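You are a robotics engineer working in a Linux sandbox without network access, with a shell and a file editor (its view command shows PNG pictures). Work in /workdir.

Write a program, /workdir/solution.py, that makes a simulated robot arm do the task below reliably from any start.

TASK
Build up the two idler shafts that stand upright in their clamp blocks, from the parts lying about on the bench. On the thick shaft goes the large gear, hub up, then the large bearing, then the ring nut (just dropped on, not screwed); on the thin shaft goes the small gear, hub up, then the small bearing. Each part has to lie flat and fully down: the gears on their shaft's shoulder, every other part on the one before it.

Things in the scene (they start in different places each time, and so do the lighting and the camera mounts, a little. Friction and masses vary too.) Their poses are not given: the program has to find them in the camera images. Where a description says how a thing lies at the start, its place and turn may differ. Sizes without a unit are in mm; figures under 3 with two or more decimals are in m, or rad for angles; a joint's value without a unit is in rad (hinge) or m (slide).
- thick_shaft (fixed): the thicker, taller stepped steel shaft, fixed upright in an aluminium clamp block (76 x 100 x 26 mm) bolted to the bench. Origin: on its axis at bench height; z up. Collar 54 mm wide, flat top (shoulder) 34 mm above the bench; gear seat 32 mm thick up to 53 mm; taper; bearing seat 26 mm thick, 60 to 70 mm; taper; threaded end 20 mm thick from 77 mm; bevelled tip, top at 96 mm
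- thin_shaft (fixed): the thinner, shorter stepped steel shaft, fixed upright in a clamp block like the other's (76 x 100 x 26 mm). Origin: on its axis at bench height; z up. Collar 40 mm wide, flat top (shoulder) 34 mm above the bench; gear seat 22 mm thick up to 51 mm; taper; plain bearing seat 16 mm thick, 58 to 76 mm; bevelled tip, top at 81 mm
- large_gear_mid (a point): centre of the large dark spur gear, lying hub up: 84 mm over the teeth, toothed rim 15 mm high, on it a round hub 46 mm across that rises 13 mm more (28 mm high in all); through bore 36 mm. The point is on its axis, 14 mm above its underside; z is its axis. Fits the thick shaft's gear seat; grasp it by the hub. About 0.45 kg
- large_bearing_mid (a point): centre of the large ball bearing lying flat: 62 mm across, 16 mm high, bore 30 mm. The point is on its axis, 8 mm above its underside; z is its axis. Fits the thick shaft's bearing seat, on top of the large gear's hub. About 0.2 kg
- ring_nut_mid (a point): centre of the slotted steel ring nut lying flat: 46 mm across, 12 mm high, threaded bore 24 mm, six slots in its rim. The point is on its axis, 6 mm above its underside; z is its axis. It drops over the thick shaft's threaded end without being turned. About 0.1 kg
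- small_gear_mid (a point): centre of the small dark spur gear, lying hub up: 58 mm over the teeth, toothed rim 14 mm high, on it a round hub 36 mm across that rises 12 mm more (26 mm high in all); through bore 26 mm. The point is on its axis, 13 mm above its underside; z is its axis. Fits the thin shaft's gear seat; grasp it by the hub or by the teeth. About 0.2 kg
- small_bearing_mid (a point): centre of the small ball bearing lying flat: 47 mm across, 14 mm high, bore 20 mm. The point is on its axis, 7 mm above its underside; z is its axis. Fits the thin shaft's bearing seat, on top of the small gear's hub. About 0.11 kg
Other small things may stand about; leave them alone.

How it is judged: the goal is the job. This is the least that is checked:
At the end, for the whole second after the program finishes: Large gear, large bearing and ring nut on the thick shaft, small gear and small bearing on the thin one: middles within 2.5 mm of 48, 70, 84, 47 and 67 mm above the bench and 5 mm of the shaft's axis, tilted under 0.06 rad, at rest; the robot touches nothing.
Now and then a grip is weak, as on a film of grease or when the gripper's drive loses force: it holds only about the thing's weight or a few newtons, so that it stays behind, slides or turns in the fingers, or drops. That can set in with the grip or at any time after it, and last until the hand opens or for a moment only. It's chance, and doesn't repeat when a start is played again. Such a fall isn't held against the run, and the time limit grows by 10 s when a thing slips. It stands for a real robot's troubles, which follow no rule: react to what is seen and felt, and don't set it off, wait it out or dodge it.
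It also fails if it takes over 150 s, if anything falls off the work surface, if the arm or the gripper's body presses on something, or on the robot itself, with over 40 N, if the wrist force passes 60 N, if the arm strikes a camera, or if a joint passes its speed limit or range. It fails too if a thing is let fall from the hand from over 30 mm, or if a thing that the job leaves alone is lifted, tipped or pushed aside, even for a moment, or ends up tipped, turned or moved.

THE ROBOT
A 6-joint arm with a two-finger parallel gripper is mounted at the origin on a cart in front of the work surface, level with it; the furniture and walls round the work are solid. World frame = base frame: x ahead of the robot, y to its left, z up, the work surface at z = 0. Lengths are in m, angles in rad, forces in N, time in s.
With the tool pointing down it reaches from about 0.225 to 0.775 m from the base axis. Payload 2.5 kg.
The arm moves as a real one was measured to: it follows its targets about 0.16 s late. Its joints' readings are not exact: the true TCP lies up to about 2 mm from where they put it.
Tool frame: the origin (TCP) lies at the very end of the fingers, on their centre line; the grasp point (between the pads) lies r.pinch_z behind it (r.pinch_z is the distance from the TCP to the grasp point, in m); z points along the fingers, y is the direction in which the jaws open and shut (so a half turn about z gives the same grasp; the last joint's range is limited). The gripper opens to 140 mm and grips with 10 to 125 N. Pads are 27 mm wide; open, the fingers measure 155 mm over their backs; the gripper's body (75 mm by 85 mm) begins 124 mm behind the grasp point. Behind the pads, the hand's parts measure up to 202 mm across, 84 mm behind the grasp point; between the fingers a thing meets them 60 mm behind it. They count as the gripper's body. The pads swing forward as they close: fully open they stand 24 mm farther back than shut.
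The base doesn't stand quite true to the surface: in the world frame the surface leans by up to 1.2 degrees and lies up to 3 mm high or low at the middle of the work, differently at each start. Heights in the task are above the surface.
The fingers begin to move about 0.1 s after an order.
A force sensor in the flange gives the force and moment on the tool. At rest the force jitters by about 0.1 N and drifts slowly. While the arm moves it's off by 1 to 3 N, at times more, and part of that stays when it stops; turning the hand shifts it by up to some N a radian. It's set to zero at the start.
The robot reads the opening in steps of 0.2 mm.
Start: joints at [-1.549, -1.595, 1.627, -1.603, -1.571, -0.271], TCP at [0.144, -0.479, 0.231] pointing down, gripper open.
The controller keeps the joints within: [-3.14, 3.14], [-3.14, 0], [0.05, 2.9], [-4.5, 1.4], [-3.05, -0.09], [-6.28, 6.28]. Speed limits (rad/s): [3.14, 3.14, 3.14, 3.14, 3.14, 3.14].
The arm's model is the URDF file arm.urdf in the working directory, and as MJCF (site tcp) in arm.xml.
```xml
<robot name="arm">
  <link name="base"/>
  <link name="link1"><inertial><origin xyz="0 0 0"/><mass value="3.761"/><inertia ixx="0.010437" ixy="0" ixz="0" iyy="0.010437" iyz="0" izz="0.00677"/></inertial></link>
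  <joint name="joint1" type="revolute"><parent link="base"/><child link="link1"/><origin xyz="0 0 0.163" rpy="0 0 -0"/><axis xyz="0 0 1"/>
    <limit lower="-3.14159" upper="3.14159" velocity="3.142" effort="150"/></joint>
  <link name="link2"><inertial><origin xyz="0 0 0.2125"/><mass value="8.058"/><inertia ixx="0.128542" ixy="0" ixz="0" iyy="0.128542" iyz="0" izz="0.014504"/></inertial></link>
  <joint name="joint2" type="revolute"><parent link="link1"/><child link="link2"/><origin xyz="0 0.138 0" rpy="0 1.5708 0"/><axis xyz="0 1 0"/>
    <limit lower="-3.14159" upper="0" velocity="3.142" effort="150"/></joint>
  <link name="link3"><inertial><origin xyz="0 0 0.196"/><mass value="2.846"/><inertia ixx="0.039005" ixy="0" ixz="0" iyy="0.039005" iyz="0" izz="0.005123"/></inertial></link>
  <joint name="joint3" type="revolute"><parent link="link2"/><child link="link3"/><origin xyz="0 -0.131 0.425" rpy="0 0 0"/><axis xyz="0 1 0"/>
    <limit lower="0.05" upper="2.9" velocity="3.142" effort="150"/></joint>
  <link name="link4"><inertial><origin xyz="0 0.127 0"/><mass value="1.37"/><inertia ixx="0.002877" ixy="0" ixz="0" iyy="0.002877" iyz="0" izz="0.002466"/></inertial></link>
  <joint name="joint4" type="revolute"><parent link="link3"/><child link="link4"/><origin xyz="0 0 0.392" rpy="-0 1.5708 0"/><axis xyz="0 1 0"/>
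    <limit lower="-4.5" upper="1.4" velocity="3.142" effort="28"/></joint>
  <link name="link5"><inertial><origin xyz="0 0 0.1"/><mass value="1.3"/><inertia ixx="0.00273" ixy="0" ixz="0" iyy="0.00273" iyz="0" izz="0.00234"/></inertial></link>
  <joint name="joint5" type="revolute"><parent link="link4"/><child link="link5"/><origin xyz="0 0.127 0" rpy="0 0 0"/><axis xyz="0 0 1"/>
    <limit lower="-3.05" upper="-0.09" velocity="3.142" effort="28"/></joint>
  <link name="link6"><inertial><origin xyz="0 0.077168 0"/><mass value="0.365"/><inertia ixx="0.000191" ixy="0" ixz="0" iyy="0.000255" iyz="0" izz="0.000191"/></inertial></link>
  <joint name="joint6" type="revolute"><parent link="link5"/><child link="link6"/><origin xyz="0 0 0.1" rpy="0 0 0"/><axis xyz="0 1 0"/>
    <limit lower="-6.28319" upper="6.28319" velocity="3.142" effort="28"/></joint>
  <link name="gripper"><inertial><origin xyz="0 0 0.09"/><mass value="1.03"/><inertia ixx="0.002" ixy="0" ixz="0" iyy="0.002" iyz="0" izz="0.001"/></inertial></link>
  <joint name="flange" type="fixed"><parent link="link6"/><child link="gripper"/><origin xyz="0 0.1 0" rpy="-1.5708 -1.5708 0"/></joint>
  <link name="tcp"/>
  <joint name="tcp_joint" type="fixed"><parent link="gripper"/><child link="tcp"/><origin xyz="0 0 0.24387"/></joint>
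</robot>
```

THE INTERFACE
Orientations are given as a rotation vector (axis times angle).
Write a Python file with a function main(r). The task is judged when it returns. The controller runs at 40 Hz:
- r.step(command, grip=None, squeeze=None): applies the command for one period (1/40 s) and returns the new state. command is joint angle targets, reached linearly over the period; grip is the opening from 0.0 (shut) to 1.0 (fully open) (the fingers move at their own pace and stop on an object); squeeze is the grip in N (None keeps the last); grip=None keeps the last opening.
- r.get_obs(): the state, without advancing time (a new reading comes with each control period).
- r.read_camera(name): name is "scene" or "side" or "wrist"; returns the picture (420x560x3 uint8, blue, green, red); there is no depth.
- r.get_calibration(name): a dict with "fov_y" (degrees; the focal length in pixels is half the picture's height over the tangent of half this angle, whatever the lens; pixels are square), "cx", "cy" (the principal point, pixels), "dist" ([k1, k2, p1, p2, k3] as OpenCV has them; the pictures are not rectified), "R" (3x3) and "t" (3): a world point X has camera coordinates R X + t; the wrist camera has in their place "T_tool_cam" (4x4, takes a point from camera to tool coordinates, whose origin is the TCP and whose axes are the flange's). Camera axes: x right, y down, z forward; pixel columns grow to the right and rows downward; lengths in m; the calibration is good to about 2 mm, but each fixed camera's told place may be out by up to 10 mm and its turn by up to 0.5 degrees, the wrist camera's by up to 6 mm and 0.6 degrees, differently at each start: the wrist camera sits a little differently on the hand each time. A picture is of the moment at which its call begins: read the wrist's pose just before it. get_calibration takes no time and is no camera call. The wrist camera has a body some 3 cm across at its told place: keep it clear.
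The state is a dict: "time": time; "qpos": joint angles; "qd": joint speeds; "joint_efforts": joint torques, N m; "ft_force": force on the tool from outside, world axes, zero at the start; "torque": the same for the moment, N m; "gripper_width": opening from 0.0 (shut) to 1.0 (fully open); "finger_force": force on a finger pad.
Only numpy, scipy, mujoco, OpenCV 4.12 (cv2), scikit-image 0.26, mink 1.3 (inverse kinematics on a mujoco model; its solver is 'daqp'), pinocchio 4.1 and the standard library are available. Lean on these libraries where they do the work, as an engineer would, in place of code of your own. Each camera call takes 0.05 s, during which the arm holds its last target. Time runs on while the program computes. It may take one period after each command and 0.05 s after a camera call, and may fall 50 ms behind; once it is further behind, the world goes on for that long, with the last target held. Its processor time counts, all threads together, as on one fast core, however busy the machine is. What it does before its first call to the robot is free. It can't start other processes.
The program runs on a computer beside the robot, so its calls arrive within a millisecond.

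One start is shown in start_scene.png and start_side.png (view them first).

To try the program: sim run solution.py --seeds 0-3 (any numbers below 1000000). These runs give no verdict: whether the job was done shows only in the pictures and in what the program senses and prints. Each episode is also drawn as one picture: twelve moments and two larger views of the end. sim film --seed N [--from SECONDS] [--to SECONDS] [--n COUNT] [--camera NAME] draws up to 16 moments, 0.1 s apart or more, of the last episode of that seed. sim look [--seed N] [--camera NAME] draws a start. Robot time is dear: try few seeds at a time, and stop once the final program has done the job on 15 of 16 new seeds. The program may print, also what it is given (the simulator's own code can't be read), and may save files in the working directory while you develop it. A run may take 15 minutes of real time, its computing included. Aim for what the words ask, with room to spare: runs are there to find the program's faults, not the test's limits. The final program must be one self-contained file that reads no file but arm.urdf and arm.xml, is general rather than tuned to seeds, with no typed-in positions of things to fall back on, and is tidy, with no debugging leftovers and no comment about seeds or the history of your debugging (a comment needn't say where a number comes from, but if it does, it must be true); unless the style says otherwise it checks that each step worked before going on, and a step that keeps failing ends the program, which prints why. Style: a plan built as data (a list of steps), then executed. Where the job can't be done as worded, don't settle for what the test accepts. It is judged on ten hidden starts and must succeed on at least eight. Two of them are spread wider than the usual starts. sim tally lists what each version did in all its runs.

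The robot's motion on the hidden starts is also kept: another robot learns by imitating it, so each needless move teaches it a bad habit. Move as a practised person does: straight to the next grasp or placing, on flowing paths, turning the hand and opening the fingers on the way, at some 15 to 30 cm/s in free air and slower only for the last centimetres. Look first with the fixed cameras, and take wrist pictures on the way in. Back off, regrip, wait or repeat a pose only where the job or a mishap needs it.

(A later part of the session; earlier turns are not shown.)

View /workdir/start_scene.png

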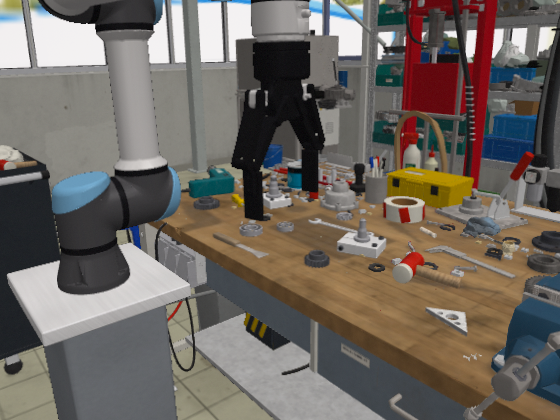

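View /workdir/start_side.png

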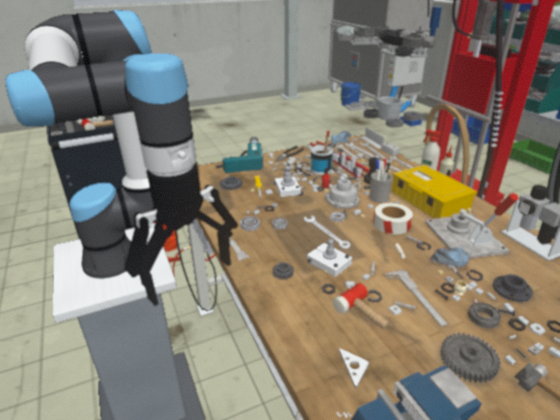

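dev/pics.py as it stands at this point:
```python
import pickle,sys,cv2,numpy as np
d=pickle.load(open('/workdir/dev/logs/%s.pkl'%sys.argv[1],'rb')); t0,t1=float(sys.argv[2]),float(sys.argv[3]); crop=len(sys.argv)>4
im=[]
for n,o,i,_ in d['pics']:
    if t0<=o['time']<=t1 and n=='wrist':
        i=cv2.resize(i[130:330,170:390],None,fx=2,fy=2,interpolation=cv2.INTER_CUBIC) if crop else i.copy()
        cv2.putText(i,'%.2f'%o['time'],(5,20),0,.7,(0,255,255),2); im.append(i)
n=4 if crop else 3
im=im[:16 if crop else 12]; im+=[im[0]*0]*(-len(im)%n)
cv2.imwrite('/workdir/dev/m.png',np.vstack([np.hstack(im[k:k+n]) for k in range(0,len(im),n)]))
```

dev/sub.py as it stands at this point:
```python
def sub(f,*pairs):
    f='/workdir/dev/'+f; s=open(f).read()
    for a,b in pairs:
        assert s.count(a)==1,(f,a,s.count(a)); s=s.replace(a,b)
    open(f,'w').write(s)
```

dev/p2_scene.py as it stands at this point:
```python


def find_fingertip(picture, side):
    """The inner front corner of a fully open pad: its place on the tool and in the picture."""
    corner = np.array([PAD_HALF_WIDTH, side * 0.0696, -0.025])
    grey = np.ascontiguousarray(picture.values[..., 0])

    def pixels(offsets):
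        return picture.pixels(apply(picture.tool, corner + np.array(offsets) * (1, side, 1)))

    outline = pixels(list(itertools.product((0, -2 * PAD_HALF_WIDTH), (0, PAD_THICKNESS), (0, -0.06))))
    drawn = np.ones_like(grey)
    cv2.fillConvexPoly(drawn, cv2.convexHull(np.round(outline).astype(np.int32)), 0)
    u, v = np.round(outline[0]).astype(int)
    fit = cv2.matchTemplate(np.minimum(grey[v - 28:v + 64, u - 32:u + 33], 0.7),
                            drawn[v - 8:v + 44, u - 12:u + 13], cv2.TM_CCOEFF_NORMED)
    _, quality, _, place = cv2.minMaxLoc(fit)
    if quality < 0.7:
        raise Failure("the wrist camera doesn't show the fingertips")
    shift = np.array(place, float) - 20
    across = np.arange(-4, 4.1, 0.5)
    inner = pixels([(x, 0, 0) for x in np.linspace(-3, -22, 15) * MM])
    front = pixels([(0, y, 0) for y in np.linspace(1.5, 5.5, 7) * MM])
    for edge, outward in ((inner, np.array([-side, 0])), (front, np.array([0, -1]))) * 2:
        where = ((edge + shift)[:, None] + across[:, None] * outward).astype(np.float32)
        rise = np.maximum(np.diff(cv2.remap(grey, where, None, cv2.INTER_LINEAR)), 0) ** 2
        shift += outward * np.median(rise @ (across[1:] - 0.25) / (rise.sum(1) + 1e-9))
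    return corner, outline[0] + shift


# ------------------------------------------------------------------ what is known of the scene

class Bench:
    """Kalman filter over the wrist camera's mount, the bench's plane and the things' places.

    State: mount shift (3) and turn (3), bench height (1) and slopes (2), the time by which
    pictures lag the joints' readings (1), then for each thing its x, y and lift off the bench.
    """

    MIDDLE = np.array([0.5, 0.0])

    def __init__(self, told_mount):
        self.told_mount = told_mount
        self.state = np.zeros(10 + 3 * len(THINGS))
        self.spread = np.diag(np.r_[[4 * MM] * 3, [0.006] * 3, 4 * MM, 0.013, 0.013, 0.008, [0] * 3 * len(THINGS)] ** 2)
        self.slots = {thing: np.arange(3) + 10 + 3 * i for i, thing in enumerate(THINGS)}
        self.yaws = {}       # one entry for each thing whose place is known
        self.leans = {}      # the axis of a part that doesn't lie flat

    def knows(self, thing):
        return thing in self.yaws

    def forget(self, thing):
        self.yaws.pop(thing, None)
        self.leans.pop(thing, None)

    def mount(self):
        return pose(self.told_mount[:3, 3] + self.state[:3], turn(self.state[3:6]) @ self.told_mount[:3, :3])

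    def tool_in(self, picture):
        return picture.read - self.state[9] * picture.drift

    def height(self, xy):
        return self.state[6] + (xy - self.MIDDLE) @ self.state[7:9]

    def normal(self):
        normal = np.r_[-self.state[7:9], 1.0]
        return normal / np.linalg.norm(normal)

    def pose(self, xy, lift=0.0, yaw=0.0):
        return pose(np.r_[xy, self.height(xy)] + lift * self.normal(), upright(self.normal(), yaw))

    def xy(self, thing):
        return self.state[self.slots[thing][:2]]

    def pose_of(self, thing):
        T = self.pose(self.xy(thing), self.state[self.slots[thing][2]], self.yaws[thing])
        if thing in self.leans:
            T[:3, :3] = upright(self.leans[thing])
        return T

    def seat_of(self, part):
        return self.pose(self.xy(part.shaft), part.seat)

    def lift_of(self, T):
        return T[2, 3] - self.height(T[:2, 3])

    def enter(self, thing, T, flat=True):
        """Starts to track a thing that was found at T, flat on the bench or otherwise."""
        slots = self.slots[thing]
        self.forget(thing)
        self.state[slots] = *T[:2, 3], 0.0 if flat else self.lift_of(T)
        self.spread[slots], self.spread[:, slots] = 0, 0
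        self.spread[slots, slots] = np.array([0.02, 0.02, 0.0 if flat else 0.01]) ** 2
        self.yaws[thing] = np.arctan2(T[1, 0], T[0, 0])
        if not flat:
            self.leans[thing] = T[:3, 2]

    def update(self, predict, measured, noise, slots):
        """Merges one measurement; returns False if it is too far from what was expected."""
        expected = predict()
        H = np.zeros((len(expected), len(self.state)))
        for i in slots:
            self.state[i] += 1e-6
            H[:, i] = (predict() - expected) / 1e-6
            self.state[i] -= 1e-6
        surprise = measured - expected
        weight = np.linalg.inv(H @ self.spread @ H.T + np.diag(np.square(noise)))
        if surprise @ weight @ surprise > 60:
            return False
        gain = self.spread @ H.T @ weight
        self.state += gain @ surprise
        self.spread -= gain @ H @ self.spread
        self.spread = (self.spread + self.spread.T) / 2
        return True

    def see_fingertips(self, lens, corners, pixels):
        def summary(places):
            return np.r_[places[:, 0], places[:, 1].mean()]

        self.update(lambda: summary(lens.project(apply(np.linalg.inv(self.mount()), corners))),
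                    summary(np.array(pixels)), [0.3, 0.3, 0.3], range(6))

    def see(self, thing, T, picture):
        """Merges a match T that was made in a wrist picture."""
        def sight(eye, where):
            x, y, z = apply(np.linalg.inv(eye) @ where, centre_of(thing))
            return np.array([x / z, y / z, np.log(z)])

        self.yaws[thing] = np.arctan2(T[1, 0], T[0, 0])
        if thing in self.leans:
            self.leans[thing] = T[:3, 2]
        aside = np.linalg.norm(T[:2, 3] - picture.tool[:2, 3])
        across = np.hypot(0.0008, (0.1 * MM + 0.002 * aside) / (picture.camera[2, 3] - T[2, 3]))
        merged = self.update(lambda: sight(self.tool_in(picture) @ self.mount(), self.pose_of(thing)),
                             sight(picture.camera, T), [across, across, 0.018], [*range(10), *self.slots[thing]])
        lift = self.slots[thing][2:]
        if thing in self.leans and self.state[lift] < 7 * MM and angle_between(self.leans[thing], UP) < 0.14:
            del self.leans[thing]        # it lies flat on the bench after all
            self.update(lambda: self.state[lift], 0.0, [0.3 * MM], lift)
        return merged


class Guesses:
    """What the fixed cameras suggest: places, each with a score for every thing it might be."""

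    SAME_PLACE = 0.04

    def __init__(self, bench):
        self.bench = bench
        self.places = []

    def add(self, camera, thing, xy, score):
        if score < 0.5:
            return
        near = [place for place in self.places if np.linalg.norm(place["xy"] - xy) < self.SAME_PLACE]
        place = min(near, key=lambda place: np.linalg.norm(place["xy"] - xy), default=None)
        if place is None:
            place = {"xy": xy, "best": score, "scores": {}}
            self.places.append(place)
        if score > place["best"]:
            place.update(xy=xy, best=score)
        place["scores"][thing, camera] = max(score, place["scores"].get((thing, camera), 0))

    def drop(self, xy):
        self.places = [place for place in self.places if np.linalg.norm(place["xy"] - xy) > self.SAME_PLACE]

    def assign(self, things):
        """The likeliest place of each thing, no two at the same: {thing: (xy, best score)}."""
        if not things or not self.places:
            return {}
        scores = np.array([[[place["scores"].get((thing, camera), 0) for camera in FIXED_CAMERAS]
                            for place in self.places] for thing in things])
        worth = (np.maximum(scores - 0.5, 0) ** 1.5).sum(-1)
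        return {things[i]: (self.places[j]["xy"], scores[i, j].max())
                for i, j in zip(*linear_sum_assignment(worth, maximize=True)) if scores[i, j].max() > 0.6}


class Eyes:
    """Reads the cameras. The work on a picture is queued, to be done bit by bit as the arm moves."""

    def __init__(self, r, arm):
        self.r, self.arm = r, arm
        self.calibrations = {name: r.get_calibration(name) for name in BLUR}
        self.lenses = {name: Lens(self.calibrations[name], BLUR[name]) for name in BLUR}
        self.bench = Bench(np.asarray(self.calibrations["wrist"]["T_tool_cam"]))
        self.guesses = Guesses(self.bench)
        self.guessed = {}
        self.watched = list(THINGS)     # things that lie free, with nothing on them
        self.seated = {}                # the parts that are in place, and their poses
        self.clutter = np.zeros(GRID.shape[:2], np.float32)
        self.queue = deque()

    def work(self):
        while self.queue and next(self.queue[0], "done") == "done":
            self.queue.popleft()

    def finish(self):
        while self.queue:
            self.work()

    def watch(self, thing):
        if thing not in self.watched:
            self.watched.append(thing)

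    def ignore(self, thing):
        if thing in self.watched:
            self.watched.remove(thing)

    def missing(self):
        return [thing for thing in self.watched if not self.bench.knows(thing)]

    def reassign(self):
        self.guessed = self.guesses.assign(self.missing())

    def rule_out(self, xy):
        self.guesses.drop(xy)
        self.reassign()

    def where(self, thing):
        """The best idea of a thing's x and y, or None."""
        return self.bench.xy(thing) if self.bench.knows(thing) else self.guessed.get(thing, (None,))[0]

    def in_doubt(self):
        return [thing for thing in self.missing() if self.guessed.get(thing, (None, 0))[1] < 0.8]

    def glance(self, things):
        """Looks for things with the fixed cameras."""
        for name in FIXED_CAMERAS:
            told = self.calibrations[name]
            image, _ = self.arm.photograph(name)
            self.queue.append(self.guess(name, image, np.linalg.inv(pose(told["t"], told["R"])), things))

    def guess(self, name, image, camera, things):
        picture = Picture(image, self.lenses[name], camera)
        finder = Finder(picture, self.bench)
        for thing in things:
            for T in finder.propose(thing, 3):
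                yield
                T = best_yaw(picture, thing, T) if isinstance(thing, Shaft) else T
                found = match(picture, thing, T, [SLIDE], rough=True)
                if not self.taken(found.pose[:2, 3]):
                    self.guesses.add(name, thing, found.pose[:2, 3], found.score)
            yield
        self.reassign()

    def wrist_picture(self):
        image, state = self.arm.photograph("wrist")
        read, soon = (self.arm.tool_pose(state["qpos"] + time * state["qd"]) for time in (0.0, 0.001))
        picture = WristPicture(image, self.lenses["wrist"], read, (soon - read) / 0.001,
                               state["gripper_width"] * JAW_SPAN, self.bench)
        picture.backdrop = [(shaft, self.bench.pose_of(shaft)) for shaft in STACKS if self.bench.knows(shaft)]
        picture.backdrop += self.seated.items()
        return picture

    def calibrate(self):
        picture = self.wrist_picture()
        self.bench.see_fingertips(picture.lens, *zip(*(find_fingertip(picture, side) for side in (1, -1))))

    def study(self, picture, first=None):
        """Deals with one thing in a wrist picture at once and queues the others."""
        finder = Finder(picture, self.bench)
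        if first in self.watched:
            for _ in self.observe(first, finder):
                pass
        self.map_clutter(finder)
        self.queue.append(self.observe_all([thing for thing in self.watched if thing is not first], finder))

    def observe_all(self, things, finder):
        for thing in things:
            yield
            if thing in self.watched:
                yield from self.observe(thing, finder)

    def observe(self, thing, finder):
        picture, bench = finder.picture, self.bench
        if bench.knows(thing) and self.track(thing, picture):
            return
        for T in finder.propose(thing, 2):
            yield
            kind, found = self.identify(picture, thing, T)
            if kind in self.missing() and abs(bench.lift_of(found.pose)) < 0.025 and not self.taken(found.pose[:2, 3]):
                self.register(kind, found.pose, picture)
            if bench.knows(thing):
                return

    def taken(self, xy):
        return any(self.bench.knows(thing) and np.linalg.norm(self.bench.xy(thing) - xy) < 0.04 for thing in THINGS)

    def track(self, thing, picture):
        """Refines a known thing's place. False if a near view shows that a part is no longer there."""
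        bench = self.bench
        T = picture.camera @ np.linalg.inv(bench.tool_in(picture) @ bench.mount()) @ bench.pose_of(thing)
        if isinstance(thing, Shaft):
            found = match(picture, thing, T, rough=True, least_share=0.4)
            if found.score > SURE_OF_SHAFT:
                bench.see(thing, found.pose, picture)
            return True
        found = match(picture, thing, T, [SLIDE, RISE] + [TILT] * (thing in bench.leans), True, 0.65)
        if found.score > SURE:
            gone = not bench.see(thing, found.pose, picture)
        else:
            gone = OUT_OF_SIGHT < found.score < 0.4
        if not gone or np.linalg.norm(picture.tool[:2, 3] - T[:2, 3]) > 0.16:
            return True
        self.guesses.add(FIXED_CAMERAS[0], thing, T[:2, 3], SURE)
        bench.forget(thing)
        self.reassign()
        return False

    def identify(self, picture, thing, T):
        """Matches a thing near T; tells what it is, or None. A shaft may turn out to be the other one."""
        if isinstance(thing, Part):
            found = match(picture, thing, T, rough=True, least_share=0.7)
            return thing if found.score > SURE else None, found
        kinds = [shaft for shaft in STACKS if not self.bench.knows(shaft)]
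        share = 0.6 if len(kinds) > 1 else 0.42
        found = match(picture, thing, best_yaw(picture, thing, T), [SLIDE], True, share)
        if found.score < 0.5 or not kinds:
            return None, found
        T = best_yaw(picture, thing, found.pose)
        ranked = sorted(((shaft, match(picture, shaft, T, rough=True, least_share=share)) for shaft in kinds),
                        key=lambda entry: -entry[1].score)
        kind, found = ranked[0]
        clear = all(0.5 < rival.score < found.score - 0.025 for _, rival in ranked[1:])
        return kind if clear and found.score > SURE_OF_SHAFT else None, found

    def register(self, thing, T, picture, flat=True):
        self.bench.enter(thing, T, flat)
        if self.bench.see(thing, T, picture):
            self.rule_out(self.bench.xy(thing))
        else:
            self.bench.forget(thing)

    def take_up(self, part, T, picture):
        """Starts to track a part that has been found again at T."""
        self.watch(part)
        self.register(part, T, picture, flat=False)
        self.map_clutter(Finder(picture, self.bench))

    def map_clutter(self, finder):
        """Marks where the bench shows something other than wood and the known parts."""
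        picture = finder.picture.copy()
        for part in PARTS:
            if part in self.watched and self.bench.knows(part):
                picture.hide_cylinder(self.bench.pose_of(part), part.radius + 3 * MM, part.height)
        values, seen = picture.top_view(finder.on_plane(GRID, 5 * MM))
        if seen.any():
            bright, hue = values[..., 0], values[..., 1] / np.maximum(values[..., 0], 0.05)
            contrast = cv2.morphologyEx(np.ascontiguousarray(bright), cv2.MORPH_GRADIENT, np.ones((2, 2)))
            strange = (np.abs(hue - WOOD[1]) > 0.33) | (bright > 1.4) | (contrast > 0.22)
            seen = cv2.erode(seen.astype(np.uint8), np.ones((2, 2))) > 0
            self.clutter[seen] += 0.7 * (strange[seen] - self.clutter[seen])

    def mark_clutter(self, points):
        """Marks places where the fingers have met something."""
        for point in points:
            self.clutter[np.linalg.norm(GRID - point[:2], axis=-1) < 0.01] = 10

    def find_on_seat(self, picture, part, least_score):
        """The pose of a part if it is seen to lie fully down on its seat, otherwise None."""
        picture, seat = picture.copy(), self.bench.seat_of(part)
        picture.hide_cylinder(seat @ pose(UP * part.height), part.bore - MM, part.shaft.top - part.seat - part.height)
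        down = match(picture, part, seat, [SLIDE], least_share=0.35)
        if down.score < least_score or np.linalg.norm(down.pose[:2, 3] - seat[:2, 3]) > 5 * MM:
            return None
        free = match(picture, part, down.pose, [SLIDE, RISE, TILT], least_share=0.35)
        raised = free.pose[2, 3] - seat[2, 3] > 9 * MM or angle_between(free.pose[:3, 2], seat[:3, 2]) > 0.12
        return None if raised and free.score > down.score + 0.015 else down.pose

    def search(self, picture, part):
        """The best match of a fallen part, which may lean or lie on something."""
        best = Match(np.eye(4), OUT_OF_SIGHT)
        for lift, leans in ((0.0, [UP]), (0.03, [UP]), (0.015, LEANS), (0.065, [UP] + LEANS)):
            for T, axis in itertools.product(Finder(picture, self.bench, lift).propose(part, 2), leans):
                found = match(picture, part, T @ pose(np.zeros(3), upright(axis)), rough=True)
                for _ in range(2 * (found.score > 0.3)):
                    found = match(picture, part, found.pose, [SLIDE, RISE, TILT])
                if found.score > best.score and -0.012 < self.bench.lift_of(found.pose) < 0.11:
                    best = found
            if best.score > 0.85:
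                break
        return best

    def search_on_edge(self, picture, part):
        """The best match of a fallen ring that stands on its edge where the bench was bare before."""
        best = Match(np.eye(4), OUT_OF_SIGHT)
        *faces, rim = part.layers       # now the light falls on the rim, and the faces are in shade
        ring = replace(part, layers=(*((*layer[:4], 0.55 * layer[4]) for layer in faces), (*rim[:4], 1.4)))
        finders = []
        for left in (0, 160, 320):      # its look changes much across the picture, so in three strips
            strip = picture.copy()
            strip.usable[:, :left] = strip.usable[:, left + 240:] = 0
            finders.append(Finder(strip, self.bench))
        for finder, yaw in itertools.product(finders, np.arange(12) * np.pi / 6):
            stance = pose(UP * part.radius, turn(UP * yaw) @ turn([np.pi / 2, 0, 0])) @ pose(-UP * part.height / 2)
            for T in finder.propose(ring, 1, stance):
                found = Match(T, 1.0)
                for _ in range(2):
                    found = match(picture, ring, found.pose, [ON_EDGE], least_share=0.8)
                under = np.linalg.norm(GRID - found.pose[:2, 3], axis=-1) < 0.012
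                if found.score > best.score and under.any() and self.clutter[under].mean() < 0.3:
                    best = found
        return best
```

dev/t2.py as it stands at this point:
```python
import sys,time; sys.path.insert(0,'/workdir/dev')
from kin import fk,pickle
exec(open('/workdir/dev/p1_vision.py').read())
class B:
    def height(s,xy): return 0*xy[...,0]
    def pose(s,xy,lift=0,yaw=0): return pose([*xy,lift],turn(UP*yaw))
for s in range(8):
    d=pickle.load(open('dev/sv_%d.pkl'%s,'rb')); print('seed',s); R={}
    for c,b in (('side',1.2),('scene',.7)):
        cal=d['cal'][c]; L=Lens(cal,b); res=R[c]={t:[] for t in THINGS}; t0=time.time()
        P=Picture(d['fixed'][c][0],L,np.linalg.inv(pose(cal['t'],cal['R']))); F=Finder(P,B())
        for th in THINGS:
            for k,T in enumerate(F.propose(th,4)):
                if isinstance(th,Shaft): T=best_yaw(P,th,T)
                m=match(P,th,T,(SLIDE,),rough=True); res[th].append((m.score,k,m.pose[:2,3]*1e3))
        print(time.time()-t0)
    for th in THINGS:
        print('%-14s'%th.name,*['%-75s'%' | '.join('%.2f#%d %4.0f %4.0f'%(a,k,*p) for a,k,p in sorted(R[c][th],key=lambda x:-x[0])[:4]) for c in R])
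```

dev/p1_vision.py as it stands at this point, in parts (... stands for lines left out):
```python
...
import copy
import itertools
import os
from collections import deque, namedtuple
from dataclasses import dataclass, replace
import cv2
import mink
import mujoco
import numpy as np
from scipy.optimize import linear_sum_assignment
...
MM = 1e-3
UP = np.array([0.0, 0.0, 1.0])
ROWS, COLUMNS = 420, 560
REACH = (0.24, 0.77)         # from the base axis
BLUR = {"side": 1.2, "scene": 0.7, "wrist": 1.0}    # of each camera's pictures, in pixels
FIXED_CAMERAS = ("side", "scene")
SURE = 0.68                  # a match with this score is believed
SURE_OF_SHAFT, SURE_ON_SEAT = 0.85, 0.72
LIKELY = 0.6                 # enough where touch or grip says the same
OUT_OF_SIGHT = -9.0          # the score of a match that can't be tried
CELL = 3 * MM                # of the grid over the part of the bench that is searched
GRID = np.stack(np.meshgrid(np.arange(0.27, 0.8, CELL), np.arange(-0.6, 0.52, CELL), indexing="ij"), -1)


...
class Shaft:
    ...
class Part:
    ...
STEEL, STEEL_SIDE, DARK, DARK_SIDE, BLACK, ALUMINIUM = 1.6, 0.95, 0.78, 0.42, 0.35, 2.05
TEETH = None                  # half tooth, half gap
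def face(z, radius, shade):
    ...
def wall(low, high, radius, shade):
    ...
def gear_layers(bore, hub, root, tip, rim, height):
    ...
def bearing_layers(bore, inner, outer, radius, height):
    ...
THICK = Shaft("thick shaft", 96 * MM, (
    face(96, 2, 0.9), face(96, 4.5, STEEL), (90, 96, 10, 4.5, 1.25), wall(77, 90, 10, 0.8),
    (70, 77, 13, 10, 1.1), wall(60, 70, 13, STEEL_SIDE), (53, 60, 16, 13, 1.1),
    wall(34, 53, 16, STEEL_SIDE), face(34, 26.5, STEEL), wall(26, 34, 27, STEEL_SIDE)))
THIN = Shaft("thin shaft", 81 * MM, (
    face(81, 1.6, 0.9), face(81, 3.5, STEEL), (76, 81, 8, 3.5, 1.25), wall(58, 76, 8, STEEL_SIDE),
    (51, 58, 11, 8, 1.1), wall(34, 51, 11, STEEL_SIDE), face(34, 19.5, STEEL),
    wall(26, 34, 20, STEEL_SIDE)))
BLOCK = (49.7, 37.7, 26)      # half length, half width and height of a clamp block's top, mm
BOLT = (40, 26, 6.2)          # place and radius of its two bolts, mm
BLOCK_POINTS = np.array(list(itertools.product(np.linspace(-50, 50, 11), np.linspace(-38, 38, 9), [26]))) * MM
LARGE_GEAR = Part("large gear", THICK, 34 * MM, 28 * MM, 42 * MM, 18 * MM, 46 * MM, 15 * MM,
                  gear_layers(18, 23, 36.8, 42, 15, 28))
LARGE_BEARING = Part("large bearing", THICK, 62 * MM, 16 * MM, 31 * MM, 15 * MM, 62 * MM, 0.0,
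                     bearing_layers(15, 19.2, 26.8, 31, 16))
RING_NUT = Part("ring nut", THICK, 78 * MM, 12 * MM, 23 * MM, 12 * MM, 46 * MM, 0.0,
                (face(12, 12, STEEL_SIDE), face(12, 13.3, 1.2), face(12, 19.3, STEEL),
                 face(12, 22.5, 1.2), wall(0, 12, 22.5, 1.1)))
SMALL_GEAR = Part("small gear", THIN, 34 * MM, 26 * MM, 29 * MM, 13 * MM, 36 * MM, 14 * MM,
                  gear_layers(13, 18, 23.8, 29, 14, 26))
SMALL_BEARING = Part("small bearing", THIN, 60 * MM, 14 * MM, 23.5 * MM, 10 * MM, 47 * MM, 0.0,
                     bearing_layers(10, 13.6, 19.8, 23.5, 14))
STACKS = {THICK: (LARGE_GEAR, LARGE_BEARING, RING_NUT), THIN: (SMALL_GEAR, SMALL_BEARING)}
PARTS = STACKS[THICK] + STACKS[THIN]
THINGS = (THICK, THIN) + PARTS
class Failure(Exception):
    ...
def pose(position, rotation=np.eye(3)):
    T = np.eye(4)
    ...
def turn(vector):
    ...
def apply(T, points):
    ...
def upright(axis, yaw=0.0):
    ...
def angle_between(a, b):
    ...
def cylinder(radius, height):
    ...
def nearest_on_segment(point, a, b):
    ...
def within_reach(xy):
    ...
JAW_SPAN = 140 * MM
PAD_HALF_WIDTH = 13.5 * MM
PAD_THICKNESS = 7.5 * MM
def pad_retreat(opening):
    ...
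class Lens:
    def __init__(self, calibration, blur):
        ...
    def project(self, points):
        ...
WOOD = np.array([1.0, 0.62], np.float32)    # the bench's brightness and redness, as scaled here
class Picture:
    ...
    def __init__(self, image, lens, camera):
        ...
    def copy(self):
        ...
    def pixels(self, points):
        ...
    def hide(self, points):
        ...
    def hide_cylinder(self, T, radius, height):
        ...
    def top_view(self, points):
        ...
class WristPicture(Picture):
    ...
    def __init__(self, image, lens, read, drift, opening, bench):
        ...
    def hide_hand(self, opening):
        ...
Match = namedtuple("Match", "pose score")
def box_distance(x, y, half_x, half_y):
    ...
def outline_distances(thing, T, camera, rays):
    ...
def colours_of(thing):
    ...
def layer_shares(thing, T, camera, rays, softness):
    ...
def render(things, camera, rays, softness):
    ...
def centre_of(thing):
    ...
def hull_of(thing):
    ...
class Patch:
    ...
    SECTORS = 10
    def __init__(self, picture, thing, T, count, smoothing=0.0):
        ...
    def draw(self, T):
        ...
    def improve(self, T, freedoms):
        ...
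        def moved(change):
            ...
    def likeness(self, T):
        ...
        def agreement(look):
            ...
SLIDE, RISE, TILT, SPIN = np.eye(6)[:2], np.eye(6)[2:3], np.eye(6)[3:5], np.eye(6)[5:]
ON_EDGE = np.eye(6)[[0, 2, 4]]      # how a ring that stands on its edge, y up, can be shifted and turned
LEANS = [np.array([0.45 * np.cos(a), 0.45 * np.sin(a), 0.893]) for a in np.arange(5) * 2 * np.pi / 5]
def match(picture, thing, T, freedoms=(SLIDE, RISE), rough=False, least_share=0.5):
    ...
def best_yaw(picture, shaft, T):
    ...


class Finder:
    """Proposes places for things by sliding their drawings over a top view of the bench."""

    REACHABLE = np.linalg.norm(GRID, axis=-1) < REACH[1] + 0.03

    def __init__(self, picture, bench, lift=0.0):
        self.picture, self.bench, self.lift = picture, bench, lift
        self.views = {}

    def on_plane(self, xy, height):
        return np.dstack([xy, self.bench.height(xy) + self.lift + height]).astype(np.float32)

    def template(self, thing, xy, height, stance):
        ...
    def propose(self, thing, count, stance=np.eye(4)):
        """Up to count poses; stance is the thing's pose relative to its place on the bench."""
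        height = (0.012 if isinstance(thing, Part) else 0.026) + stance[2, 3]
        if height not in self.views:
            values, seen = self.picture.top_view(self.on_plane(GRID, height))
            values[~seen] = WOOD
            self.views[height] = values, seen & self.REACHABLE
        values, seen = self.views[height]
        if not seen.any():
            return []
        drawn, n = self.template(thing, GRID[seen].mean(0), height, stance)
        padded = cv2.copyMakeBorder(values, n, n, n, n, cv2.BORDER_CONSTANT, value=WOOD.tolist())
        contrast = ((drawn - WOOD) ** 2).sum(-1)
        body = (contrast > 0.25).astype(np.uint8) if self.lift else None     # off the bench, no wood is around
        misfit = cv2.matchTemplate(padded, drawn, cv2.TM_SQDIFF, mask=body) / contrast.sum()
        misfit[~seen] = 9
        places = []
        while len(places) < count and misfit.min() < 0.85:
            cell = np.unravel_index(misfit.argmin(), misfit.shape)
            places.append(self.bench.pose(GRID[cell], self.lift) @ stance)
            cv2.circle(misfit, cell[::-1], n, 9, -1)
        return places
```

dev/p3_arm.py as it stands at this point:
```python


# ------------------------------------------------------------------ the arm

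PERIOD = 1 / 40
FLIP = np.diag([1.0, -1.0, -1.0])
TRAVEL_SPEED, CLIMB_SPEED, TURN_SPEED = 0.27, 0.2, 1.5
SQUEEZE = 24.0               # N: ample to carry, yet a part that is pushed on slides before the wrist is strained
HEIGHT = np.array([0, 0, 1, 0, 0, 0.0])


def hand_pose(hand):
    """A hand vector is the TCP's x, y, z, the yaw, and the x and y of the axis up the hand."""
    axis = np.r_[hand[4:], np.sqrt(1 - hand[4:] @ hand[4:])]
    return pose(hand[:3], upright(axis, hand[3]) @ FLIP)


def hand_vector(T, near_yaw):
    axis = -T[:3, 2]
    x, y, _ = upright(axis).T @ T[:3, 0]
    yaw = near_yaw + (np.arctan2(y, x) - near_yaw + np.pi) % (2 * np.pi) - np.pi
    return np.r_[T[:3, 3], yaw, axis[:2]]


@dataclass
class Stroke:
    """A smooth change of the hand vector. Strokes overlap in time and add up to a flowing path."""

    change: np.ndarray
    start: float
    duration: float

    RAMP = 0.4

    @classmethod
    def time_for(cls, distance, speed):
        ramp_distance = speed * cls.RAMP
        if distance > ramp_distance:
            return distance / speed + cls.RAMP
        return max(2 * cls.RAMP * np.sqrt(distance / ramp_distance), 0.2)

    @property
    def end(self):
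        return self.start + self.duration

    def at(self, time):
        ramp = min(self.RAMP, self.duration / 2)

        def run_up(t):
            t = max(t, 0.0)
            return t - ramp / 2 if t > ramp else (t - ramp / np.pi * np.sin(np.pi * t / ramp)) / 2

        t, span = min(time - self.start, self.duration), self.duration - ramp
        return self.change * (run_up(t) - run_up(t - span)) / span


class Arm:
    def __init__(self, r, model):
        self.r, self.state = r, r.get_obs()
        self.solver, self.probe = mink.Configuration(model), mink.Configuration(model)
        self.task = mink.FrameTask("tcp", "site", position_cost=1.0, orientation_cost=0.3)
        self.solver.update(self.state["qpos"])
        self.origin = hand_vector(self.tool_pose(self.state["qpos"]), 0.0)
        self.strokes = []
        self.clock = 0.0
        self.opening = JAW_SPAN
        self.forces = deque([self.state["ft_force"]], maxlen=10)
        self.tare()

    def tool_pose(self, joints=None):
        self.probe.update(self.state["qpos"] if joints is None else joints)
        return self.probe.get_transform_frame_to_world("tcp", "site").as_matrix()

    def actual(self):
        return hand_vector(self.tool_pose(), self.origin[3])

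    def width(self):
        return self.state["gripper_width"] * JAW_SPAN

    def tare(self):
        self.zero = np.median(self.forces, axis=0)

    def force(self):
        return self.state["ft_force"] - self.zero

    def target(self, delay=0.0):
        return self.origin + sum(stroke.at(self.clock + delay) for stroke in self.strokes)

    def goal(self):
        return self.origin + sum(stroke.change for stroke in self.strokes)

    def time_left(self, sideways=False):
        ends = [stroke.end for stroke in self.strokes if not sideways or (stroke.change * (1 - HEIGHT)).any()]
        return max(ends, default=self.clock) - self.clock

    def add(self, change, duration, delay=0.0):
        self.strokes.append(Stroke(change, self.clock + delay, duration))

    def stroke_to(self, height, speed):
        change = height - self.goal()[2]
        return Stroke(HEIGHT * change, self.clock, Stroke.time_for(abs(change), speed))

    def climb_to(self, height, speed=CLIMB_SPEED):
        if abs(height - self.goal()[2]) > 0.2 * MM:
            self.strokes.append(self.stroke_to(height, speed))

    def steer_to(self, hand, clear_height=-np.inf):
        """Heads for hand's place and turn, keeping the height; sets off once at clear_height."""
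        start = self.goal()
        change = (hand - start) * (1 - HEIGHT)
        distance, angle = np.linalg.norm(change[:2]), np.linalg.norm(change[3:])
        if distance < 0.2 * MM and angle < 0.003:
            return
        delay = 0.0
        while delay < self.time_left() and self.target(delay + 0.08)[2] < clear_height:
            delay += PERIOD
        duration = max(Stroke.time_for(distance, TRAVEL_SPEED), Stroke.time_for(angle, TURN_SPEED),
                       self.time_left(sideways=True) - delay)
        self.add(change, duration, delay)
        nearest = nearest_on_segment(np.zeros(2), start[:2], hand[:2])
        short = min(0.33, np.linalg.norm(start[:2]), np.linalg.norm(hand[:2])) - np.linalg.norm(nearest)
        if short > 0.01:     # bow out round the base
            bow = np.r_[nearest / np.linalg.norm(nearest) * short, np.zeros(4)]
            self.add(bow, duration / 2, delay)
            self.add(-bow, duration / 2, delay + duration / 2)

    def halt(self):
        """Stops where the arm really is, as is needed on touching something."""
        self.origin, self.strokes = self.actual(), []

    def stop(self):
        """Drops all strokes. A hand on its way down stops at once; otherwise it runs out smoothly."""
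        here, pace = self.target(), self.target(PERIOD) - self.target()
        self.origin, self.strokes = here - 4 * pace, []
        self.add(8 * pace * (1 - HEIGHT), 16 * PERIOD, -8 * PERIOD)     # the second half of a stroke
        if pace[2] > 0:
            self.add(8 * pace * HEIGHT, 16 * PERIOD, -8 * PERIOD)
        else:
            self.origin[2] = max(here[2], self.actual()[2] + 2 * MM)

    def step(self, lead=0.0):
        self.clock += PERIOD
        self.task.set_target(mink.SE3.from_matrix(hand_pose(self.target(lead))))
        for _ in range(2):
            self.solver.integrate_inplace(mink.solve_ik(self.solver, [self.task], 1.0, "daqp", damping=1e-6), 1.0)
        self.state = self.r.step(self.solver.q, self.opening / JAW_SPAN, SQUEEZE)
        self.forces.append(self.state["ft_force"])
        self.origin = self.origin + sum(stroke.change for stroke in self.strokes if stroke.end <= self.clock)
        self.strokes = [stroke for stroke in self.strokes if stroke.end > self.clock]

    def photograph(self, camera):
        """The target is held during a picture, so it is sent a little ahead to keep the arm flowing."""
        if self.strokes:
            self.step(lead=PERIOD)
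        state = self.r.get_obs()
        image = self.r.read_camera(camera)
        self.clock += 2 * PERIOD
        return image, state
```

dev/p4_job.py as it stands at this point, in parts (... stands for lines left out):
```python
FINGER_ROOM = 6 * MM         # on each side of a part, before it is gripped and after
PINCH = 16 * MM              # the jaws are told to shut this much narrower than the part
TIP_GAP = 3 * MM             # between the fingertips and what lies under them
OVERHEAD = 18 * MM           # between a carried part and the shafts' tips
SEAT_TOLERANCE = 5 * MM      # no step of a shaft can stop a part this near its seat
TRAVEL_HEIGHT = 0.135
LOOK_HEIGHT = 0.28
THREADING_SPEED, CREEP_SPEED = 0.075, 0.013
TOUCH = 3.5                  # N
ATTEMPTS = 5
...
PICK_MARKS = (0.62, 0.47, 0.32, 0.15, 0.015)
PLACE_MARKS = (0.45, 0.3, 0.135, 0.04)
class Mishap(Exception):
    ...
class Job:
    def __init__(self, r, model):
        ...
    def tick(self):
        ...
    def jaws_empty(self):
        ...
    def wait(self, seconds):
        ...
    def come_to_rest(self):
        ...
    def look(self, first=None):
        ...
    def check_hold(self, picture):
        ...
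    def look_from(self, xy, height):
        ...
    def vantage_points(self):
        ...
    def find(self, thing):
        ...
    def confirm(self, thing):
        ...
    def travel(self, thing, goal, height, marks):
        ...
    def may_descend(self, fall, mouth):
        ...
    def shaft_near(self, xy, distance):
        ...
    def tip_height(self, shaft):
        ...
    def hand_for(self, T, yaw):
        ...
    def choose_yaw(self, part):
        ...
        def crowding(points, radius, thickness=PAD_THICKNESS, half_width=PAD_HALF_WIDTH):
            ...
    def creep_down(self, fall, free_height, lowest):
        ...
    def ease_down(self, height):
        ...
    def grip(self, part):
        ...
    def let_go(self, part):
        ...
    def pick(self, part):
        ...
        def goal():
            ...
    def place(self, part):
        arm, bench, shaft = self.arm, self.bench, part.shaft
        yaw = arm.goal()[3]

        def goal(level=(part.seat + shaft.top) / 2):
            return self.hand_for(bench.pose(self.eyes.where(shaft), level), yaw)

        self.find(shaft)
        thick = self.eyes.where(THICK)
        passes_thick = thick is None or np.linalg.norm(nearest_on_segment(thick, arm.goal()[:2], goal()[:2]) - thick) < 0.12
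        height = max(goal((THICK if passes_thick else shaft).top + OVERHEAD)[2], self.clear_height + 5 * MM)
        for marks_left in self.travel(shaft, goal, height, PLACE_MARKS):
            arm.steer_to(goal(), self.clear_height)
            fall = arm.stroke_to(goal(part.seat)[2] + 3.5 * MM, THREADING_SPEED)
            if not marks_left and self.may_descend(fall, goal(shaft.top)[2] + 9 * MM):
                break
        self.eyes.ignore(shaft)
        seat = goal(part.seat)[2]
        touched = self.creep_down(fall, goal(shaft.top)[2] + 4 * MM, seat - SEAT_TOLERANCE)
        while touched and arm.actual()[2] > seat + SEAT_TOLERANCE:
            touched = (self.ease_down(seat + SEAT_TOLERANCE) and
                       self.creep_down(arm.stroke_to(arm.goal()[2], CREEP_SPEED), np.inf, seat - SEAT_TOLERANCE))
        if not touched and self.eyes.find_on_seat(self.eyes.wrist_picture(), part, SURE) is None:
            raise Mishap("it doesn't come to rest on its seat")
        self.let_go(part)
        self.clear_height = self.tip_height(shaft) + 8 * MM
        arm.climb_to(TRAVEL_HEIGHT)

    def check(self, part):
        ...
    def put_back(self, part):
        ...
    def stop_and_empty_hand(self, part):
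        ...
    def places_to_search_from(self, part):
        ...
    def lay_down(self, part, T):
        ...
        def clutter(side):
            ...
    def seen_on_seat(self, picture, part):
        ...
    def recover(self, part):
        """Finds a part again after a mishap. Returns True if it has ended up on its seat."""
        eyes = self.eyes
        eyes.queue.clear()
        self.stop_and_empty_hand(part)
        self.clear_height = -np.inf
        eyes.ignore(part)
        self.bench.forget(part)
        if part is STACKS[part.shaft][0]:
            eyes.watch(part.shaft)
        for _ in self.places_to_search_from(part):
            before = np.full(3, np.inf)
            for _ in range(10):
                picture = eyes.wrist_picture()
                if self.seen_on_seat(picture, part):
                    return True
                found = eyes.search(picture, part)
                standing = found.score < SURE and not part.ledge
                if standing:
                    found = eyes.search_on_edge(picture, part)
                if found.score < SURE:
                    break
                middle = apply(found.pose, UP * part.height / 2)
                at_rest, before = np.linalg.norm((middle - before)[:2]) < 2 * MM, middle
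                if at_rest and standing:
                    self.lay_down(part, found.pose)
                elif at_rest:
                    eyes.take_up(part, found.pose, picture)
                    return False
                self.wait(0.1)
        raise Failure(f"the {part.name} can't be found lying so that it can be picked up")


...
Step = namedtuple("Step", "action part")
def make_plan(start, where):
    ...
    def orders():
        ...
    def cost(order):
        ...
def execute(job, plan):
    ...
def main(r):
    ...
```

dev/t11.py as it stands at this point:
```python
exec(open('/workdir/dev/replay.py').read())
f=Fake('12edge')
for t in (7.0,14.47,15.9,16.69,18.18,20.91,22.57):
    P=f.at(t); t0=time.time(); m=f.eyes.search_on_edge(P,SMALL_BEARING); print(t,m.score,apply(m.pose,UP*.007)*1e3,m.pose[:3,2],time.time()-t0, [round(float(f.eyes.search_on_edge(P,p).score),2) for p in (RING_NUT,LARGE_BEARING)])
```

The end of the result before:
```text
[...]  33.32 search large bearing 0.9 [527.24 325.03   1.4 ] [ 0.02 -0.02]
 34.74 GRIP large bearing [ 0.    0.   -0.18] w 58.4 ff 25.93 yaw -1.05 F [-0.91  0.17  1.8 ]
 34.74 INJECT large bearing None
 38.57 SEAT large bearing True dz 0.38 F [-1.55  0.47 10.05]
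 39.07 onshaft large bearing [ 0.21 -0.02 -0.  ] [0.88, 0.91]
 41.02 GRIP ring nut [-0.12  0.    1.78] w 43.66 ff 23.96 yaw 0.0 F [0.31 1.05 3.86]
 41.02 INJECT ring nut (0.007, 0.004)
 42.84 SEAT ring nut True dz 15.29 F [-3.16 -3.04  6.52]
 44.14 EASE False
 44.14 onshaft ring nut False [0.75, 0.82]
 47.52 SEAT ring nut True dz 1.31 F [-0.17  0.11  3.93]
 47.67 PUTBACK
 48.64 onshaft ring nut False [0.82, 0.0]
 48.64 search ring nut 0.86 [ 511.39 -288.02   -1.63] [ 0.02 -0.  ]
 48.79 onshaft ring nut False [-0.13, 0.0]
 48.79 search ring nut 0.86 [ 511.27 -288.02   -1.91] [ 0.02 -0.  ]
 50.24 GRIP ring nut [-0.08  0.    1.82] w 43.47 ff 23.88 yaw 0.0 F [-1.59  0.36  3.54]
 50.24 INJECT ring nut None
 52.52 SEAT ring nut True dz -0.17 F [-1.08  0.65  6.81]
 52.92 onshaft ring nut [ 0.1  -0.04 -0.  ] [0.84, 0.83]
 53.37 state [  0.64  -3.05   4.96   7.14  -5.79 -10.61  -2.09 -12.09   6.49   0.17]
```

```bash
cd /workdir; python3 dev/pics.py 8 39 53; python3 - <<'E'
import pickle,numpy as np
d=pickle.load(open('/workdir/dev/logs/8.pkl','rb'))
print([(round(o['time'],2),np.round(o['qd'],1).tolist()) for q,g,o,dt in d['steps'] if abs(o['qd']).max()>2][::8])
E
```

View /workdir/dev/m.png

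```text
[(3.33, [-0.7, -0.3, 0.5, -0.0, 0.9, -2.0]), (15.16, [0.5, -0.2, 0.2, 0.1, 0.0, 2.0]), (34.47, [0.5, 0.0, -1.3, 2.4, -0.8, 0.1]), (34.67, [0.4, 0.7, -1.6, 2.4, -0.7, 0.2]), (34.87, [0.3, 1.0, -1.7, 2.1, -0.5, 0.3]), (35.07, [0.2, 1.3, -2.0, 2.2, -0.4, 0.3]), (38.87, [-0.1, -1.4, 2.1, -1.9, 0.2, -0.3]), (39.07, [-0.2, -1.4, 2.0, -2.1, 0.3, -0.3])]
```

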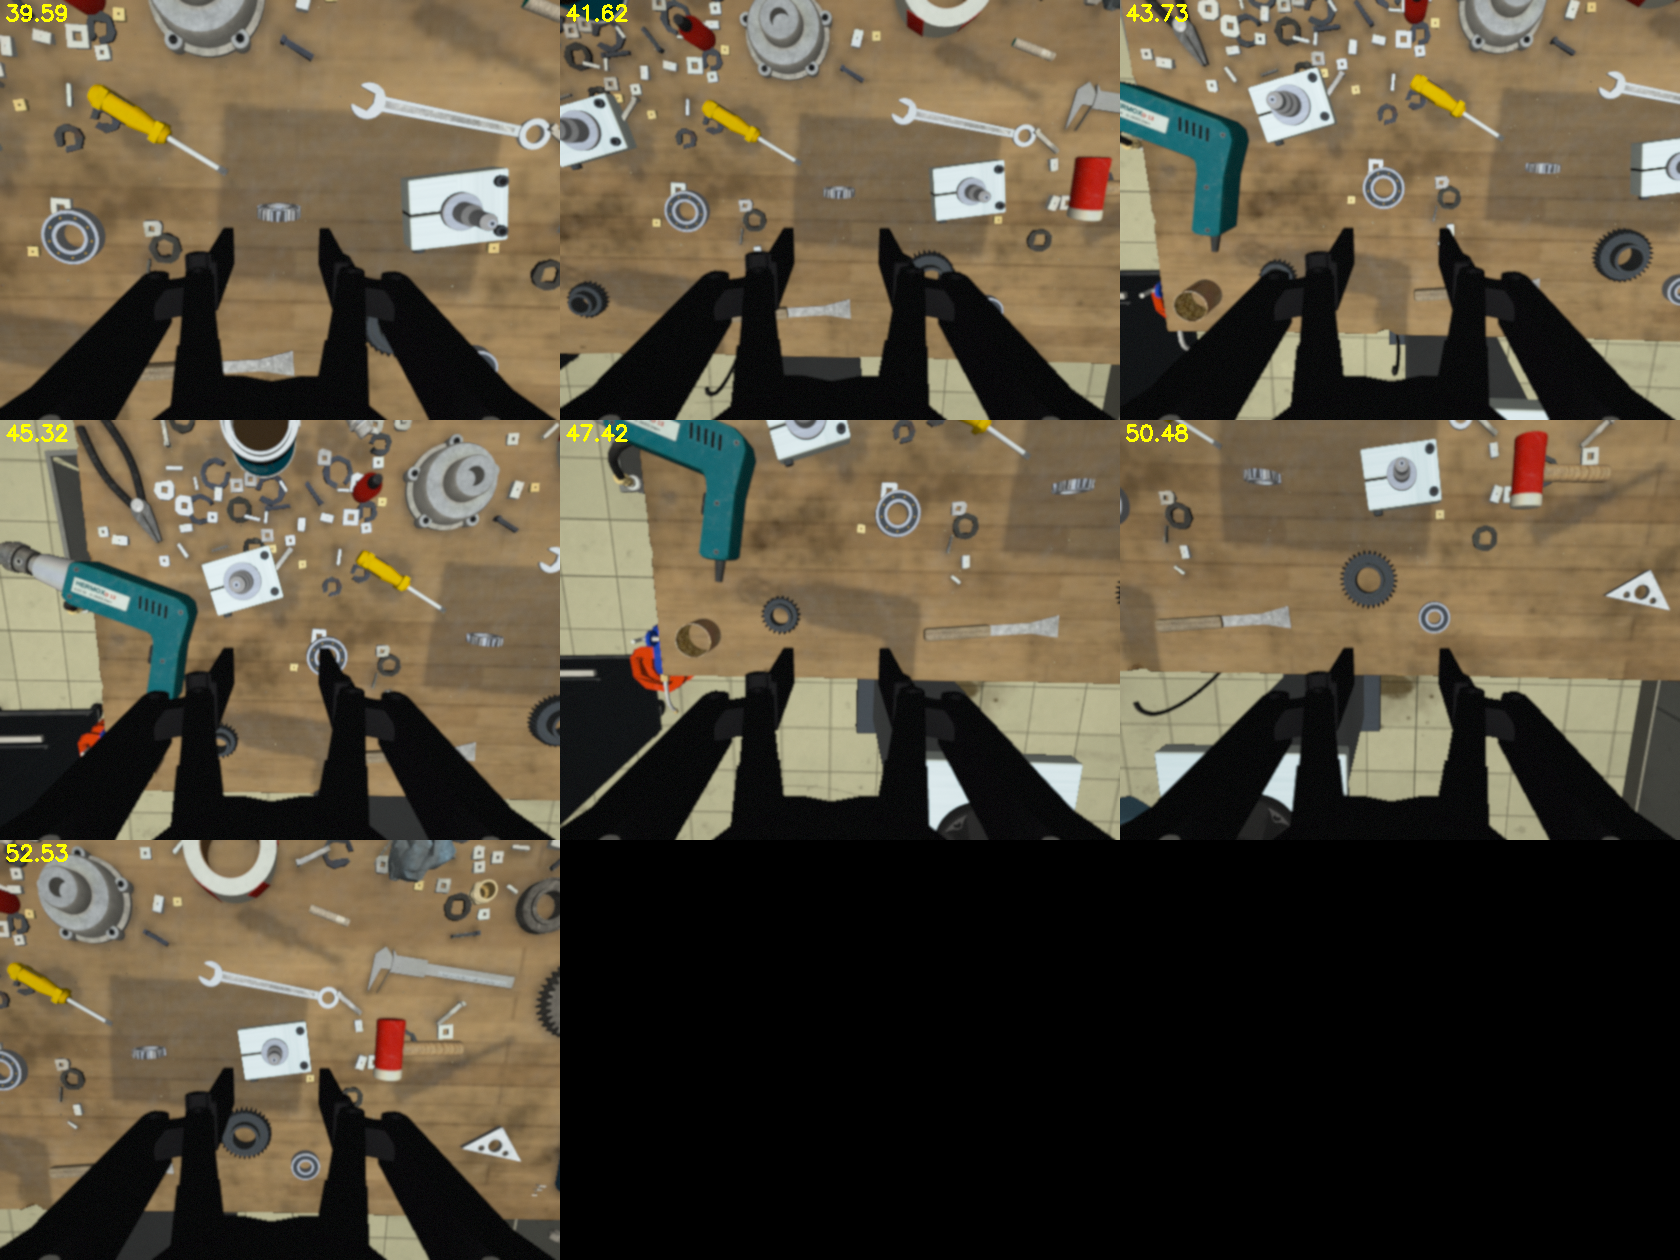

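```bash
cd /workdir; export OMP_NUM_THREADS=1; python3 - <<'E'
import sys,re; sys.path.insert(0,'/workdir/dev')
from sub import sub
s=open('/workdir/dev/p2_scene.py').read()
i=s.index('    def search_on_edge(')
s=s[:i]+'''    def search_on_edge(self, picture, part):
        """The best match of a fallen ring that stands on its edge where the bench was bare before.

        Its rim may glint in any way, so only its outline, grey against the wood, is matched.
        """
        ring = replace(part, layers=tuple((*layer[:4], 1.0) for layer in part.layers))
        picture = picture.copy()
        hue = picture.values[..., 1] / np.maximum(picture.values[..., 0], 0.05)
        picture.values = np.dstack([np.ones_like(hue), np.clip(1.7 * hue - 0.1, -0.06, WOOD[1])])
        picture.backdrop = []
        fresh = self.clutter < 0.3
        best = Match(np.eye(4), OUT_OF_SIGHT)
        for left in (0, 160, 320):      # its outline changes much across the picture, so in three strips
            strip = picture.copy()
            strip.usable[:, :left] = strip.usable[:, left + 240:] = 0
            finder = Finder(strip, self.bench, area=fresh)
            for yaw in np.arange(12) * np.pi / 6:
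                stance = pose(UP * part.radius, turn(UP * yaw) @ turn([np.pi / 2, 0, 0])) @ pose(-UP * part.height / 2)
                for T in finder.propose(ring, 1, stance):
                    for _ in range(2):
                        T, score = match(picture, ring, T, [ON_EDGE], least_share=0.8)
                    under = np.linalg.norm(GRID - apply(T, UP * part.height / 2)[:2], axis=-1) < 0.012
                    if score > best.score and fresh[under].sum() > 0.7 * under.sum():
                        best = Match(T, score)
        return best
'''
open('/workdir/dev/p2_scene.py','w').write(s)
sub('p2_scene.py',("self.clutter = np.zeros(GRID.shape[:2], np.float32)","self.clutter = np.full(GRID.shape[:2], 0.35, np.float32)     # 0 is bare bench, 1 is something on it"),
("""        picture = finder.picture.copy()
        for part in PARTS:
            if part in self.watched and self.bench.knows(part):
                picture.hide_cylinder(self.bench.pose_of(part), part.radius + 3 * MM, part.height)
""","""        picture = finder.picture.copy()
        for part in PARTS:
            if part in self.watched and self.bench.knows(part):
                picture.hide_cylinder(self.bench.pose_of(part), part.radius + 3 * MM, part.height)
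                self.clutter[np.linalg.norm(GRID - self.bench.xy(part), axis=-1) < part.radius + 4 * MM] = 0
"""))
sub('p1_vision.py',("""    def __init__(self, picture, bench, lift=0.0):
        self.picture, self.bench, self.lift = picture, bench, lift""","""    def __init__(self, picture, bench, lift=0.0, area=True):
        self.picture, self.bench, self.lift, self.area = picture, bench, lift, self.REACHABLE & area"""),("seen & self.REACHABLE","seen & self.area"),
("SURE_OF_SHAFT, SURE_ON_SEAT = 0.85, 0.72","SURE_OF_SHAFT, SURE_ON_SEAT, SURE_ON_EDGE = 0.85, 0.72, 0.82"))
sub('p3_arm.py',("TRAVEL_SPEED, CLIMB_SPEED, TURN_SPEED = 0.27, 0.2, 1.5","TRAVEL_SPEED, CLIMB_SPEED = 0.27, 0.2\nTURN_SPEED, TILT_SPEED, JOINT_SPEED = 1.4, 0.6, 2.0"),
("distance, angle = np.linalg.norm(change[:2]), np.linalg.norm(change[3:])","distance, angle, tilt = np.linalg.norm(change[:2]), abs(change[3]), np.linalg.norm(change[4:])"),
("and angle < 0.003","and angle + tilt < 0.003"),
("""                       self.time_left(sideways=True) - delay)""","""                       Stroke.time_for(tilt, TILT_SPEED), self.time_left(sideways=True) - delay)"""),
("""        self.clock = 0.0
""","""        self.clock = 0.0         # the strokes' time; it runs slow if a joint would turn too fast
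        self.tick_length = PERIOD
        self.sent = (0.0, self.solver.q.copy())
"""),
("""        self.clock += PERIOD
        self.task.set_target(mink.SE3.from_matrix(hand_pose(self.target(lead))))
""","""        self.clock += self.tick_length
        self.task.set_target(mink.SE3.from_matrix(hand_pose(self.target(lead))))
"""),
("""        self.state = self.r.step(""","""        (then, before), self.sent = self.sent, (self.clock + lead, self.solver.q.copy())
        joint_speed = np.abs(self.solver.q - before).max() / (self.clock + lead - then)
        self.tick_length = PERIOD * JOINT_SPEED / max(joint_speed, JOINT_SPEED)
        self.state = self.r.step("""),
("self.step(lead=PERIOD)","self.step(lead=self.tick_length)"),("self.clock += 2 * PERIOD","self.clock += 2 * self.tick_length"))
sub('p4_job.py',("if found.score < SURE:","if found.score < (SURE_ON_EDGE if standing else SURE):"),
("""        if not touched and self.eyes.find_on_seat(self.eyes.wrist_picture(), part, SURE) is None:
            raise Mishap("it doesn't come to rest on its seat")""","""        if not touched:              # it may yet be down, having slid in the fingers
            too_high = arm.actual()[2] > seat + part.height - part.ledge - TIP_GAP
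            if too_high or self.eyes.find_on_seat(self.eyes.wrist_picture(), part, SURE) is None:
                raise Mishap("it doesn't come to rest on its seat")"""))
E
cat > dev/t11.py <<'E'
exec(open('/workdir/dev/replay.py').read())
for seed,part,ts in (('12edge',SMALL_BEARING,(7.0,14.47,15.9,16.69,18.18,20.91,22.57)),(8,SMALL_BEARING,(12.3,18.86,21.13,27.3)),(8,RING_NUT,(39.59,41.62,43.73,45.32,47.42,50.48,52.53))):
  f=Fake(seed); f.eyes.clutter[:]=0
  for t in ts:
    P=f.at(t); t0=time.time(); m=f.eyes.search_on_edge(P,part); print(t,'%.2f'%m.score,apply(m.pose,UP*.007)*1e3,m.pose[:3,2],'%.2f'%(time.time()-t0))
E
python3 dev/t11.py
```

```text
7.0 0.36 [584.32  92.32  23.29] [-0.08 -1.    0.  ] 0.54
14.47 0.47 [739.83 141.07  21.2 ] [ 0.88 -0.48  0.  ] 0.56
15.9 0.98 [571.36  53.14  21.82] [-0.91  0.41 -0.  ] 0.53
16.69 0.97 [571.38  53.18  21.82] [-0.92  0.39 -0.  ] 0.53
18.18 0.97 [571.64  52.28  21.83] [ 0.93 -0.38  0.  ] 0.55
20.91 0.84 [ 499.03 -439.89   24.82] [ 1.    0.02 -0.  ] 0.57
22.57 0.88 [573.17  53.66  21.82] [ 0.93 -0.37  0.  ] 0.57
12.3 0.96 [ 355.04 -298.84   21.87] [-1.    0.02  0.01] 0.56
18.86 0.90 [377.59 -10.56  22.62] [-1.   -0.06  0.  ] 0.69
21.13 0.96 [ 353.68 -298.54   21.88] [-1. -0.  0.] 0.49
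27.3 0.64 [ 543.49 -412.76   20.59] [ 0.98  0.18 -0.  ] 0.58
39.59 0.98 [575.9  -59.69  20.1 ] [ 1.    0.   -0.01] 0.63
41.62 0.99 [573.68 -60.04  20.12] [-1.   -0.01  0.01] 0.52
43.73 0.97 [572.59 -60.29  20.13] [-1.   -0.02  0.01] 0.43
45.32 0.98 [572.04 -60.01  20.13] [-1.    0.02  0.01] 0.49
47.42 0.97 [574.39 -61.69  20.11] [ 1.    0.03 -0.01] 0.58
50.48 0.89 [380.41 -15.61  22.06] [-1.   -0.06  0.01] 0.59
52.53 0.98 [575.39 -61.17  20.1 ] [-1.   -0.02  0.01] 0.58
```

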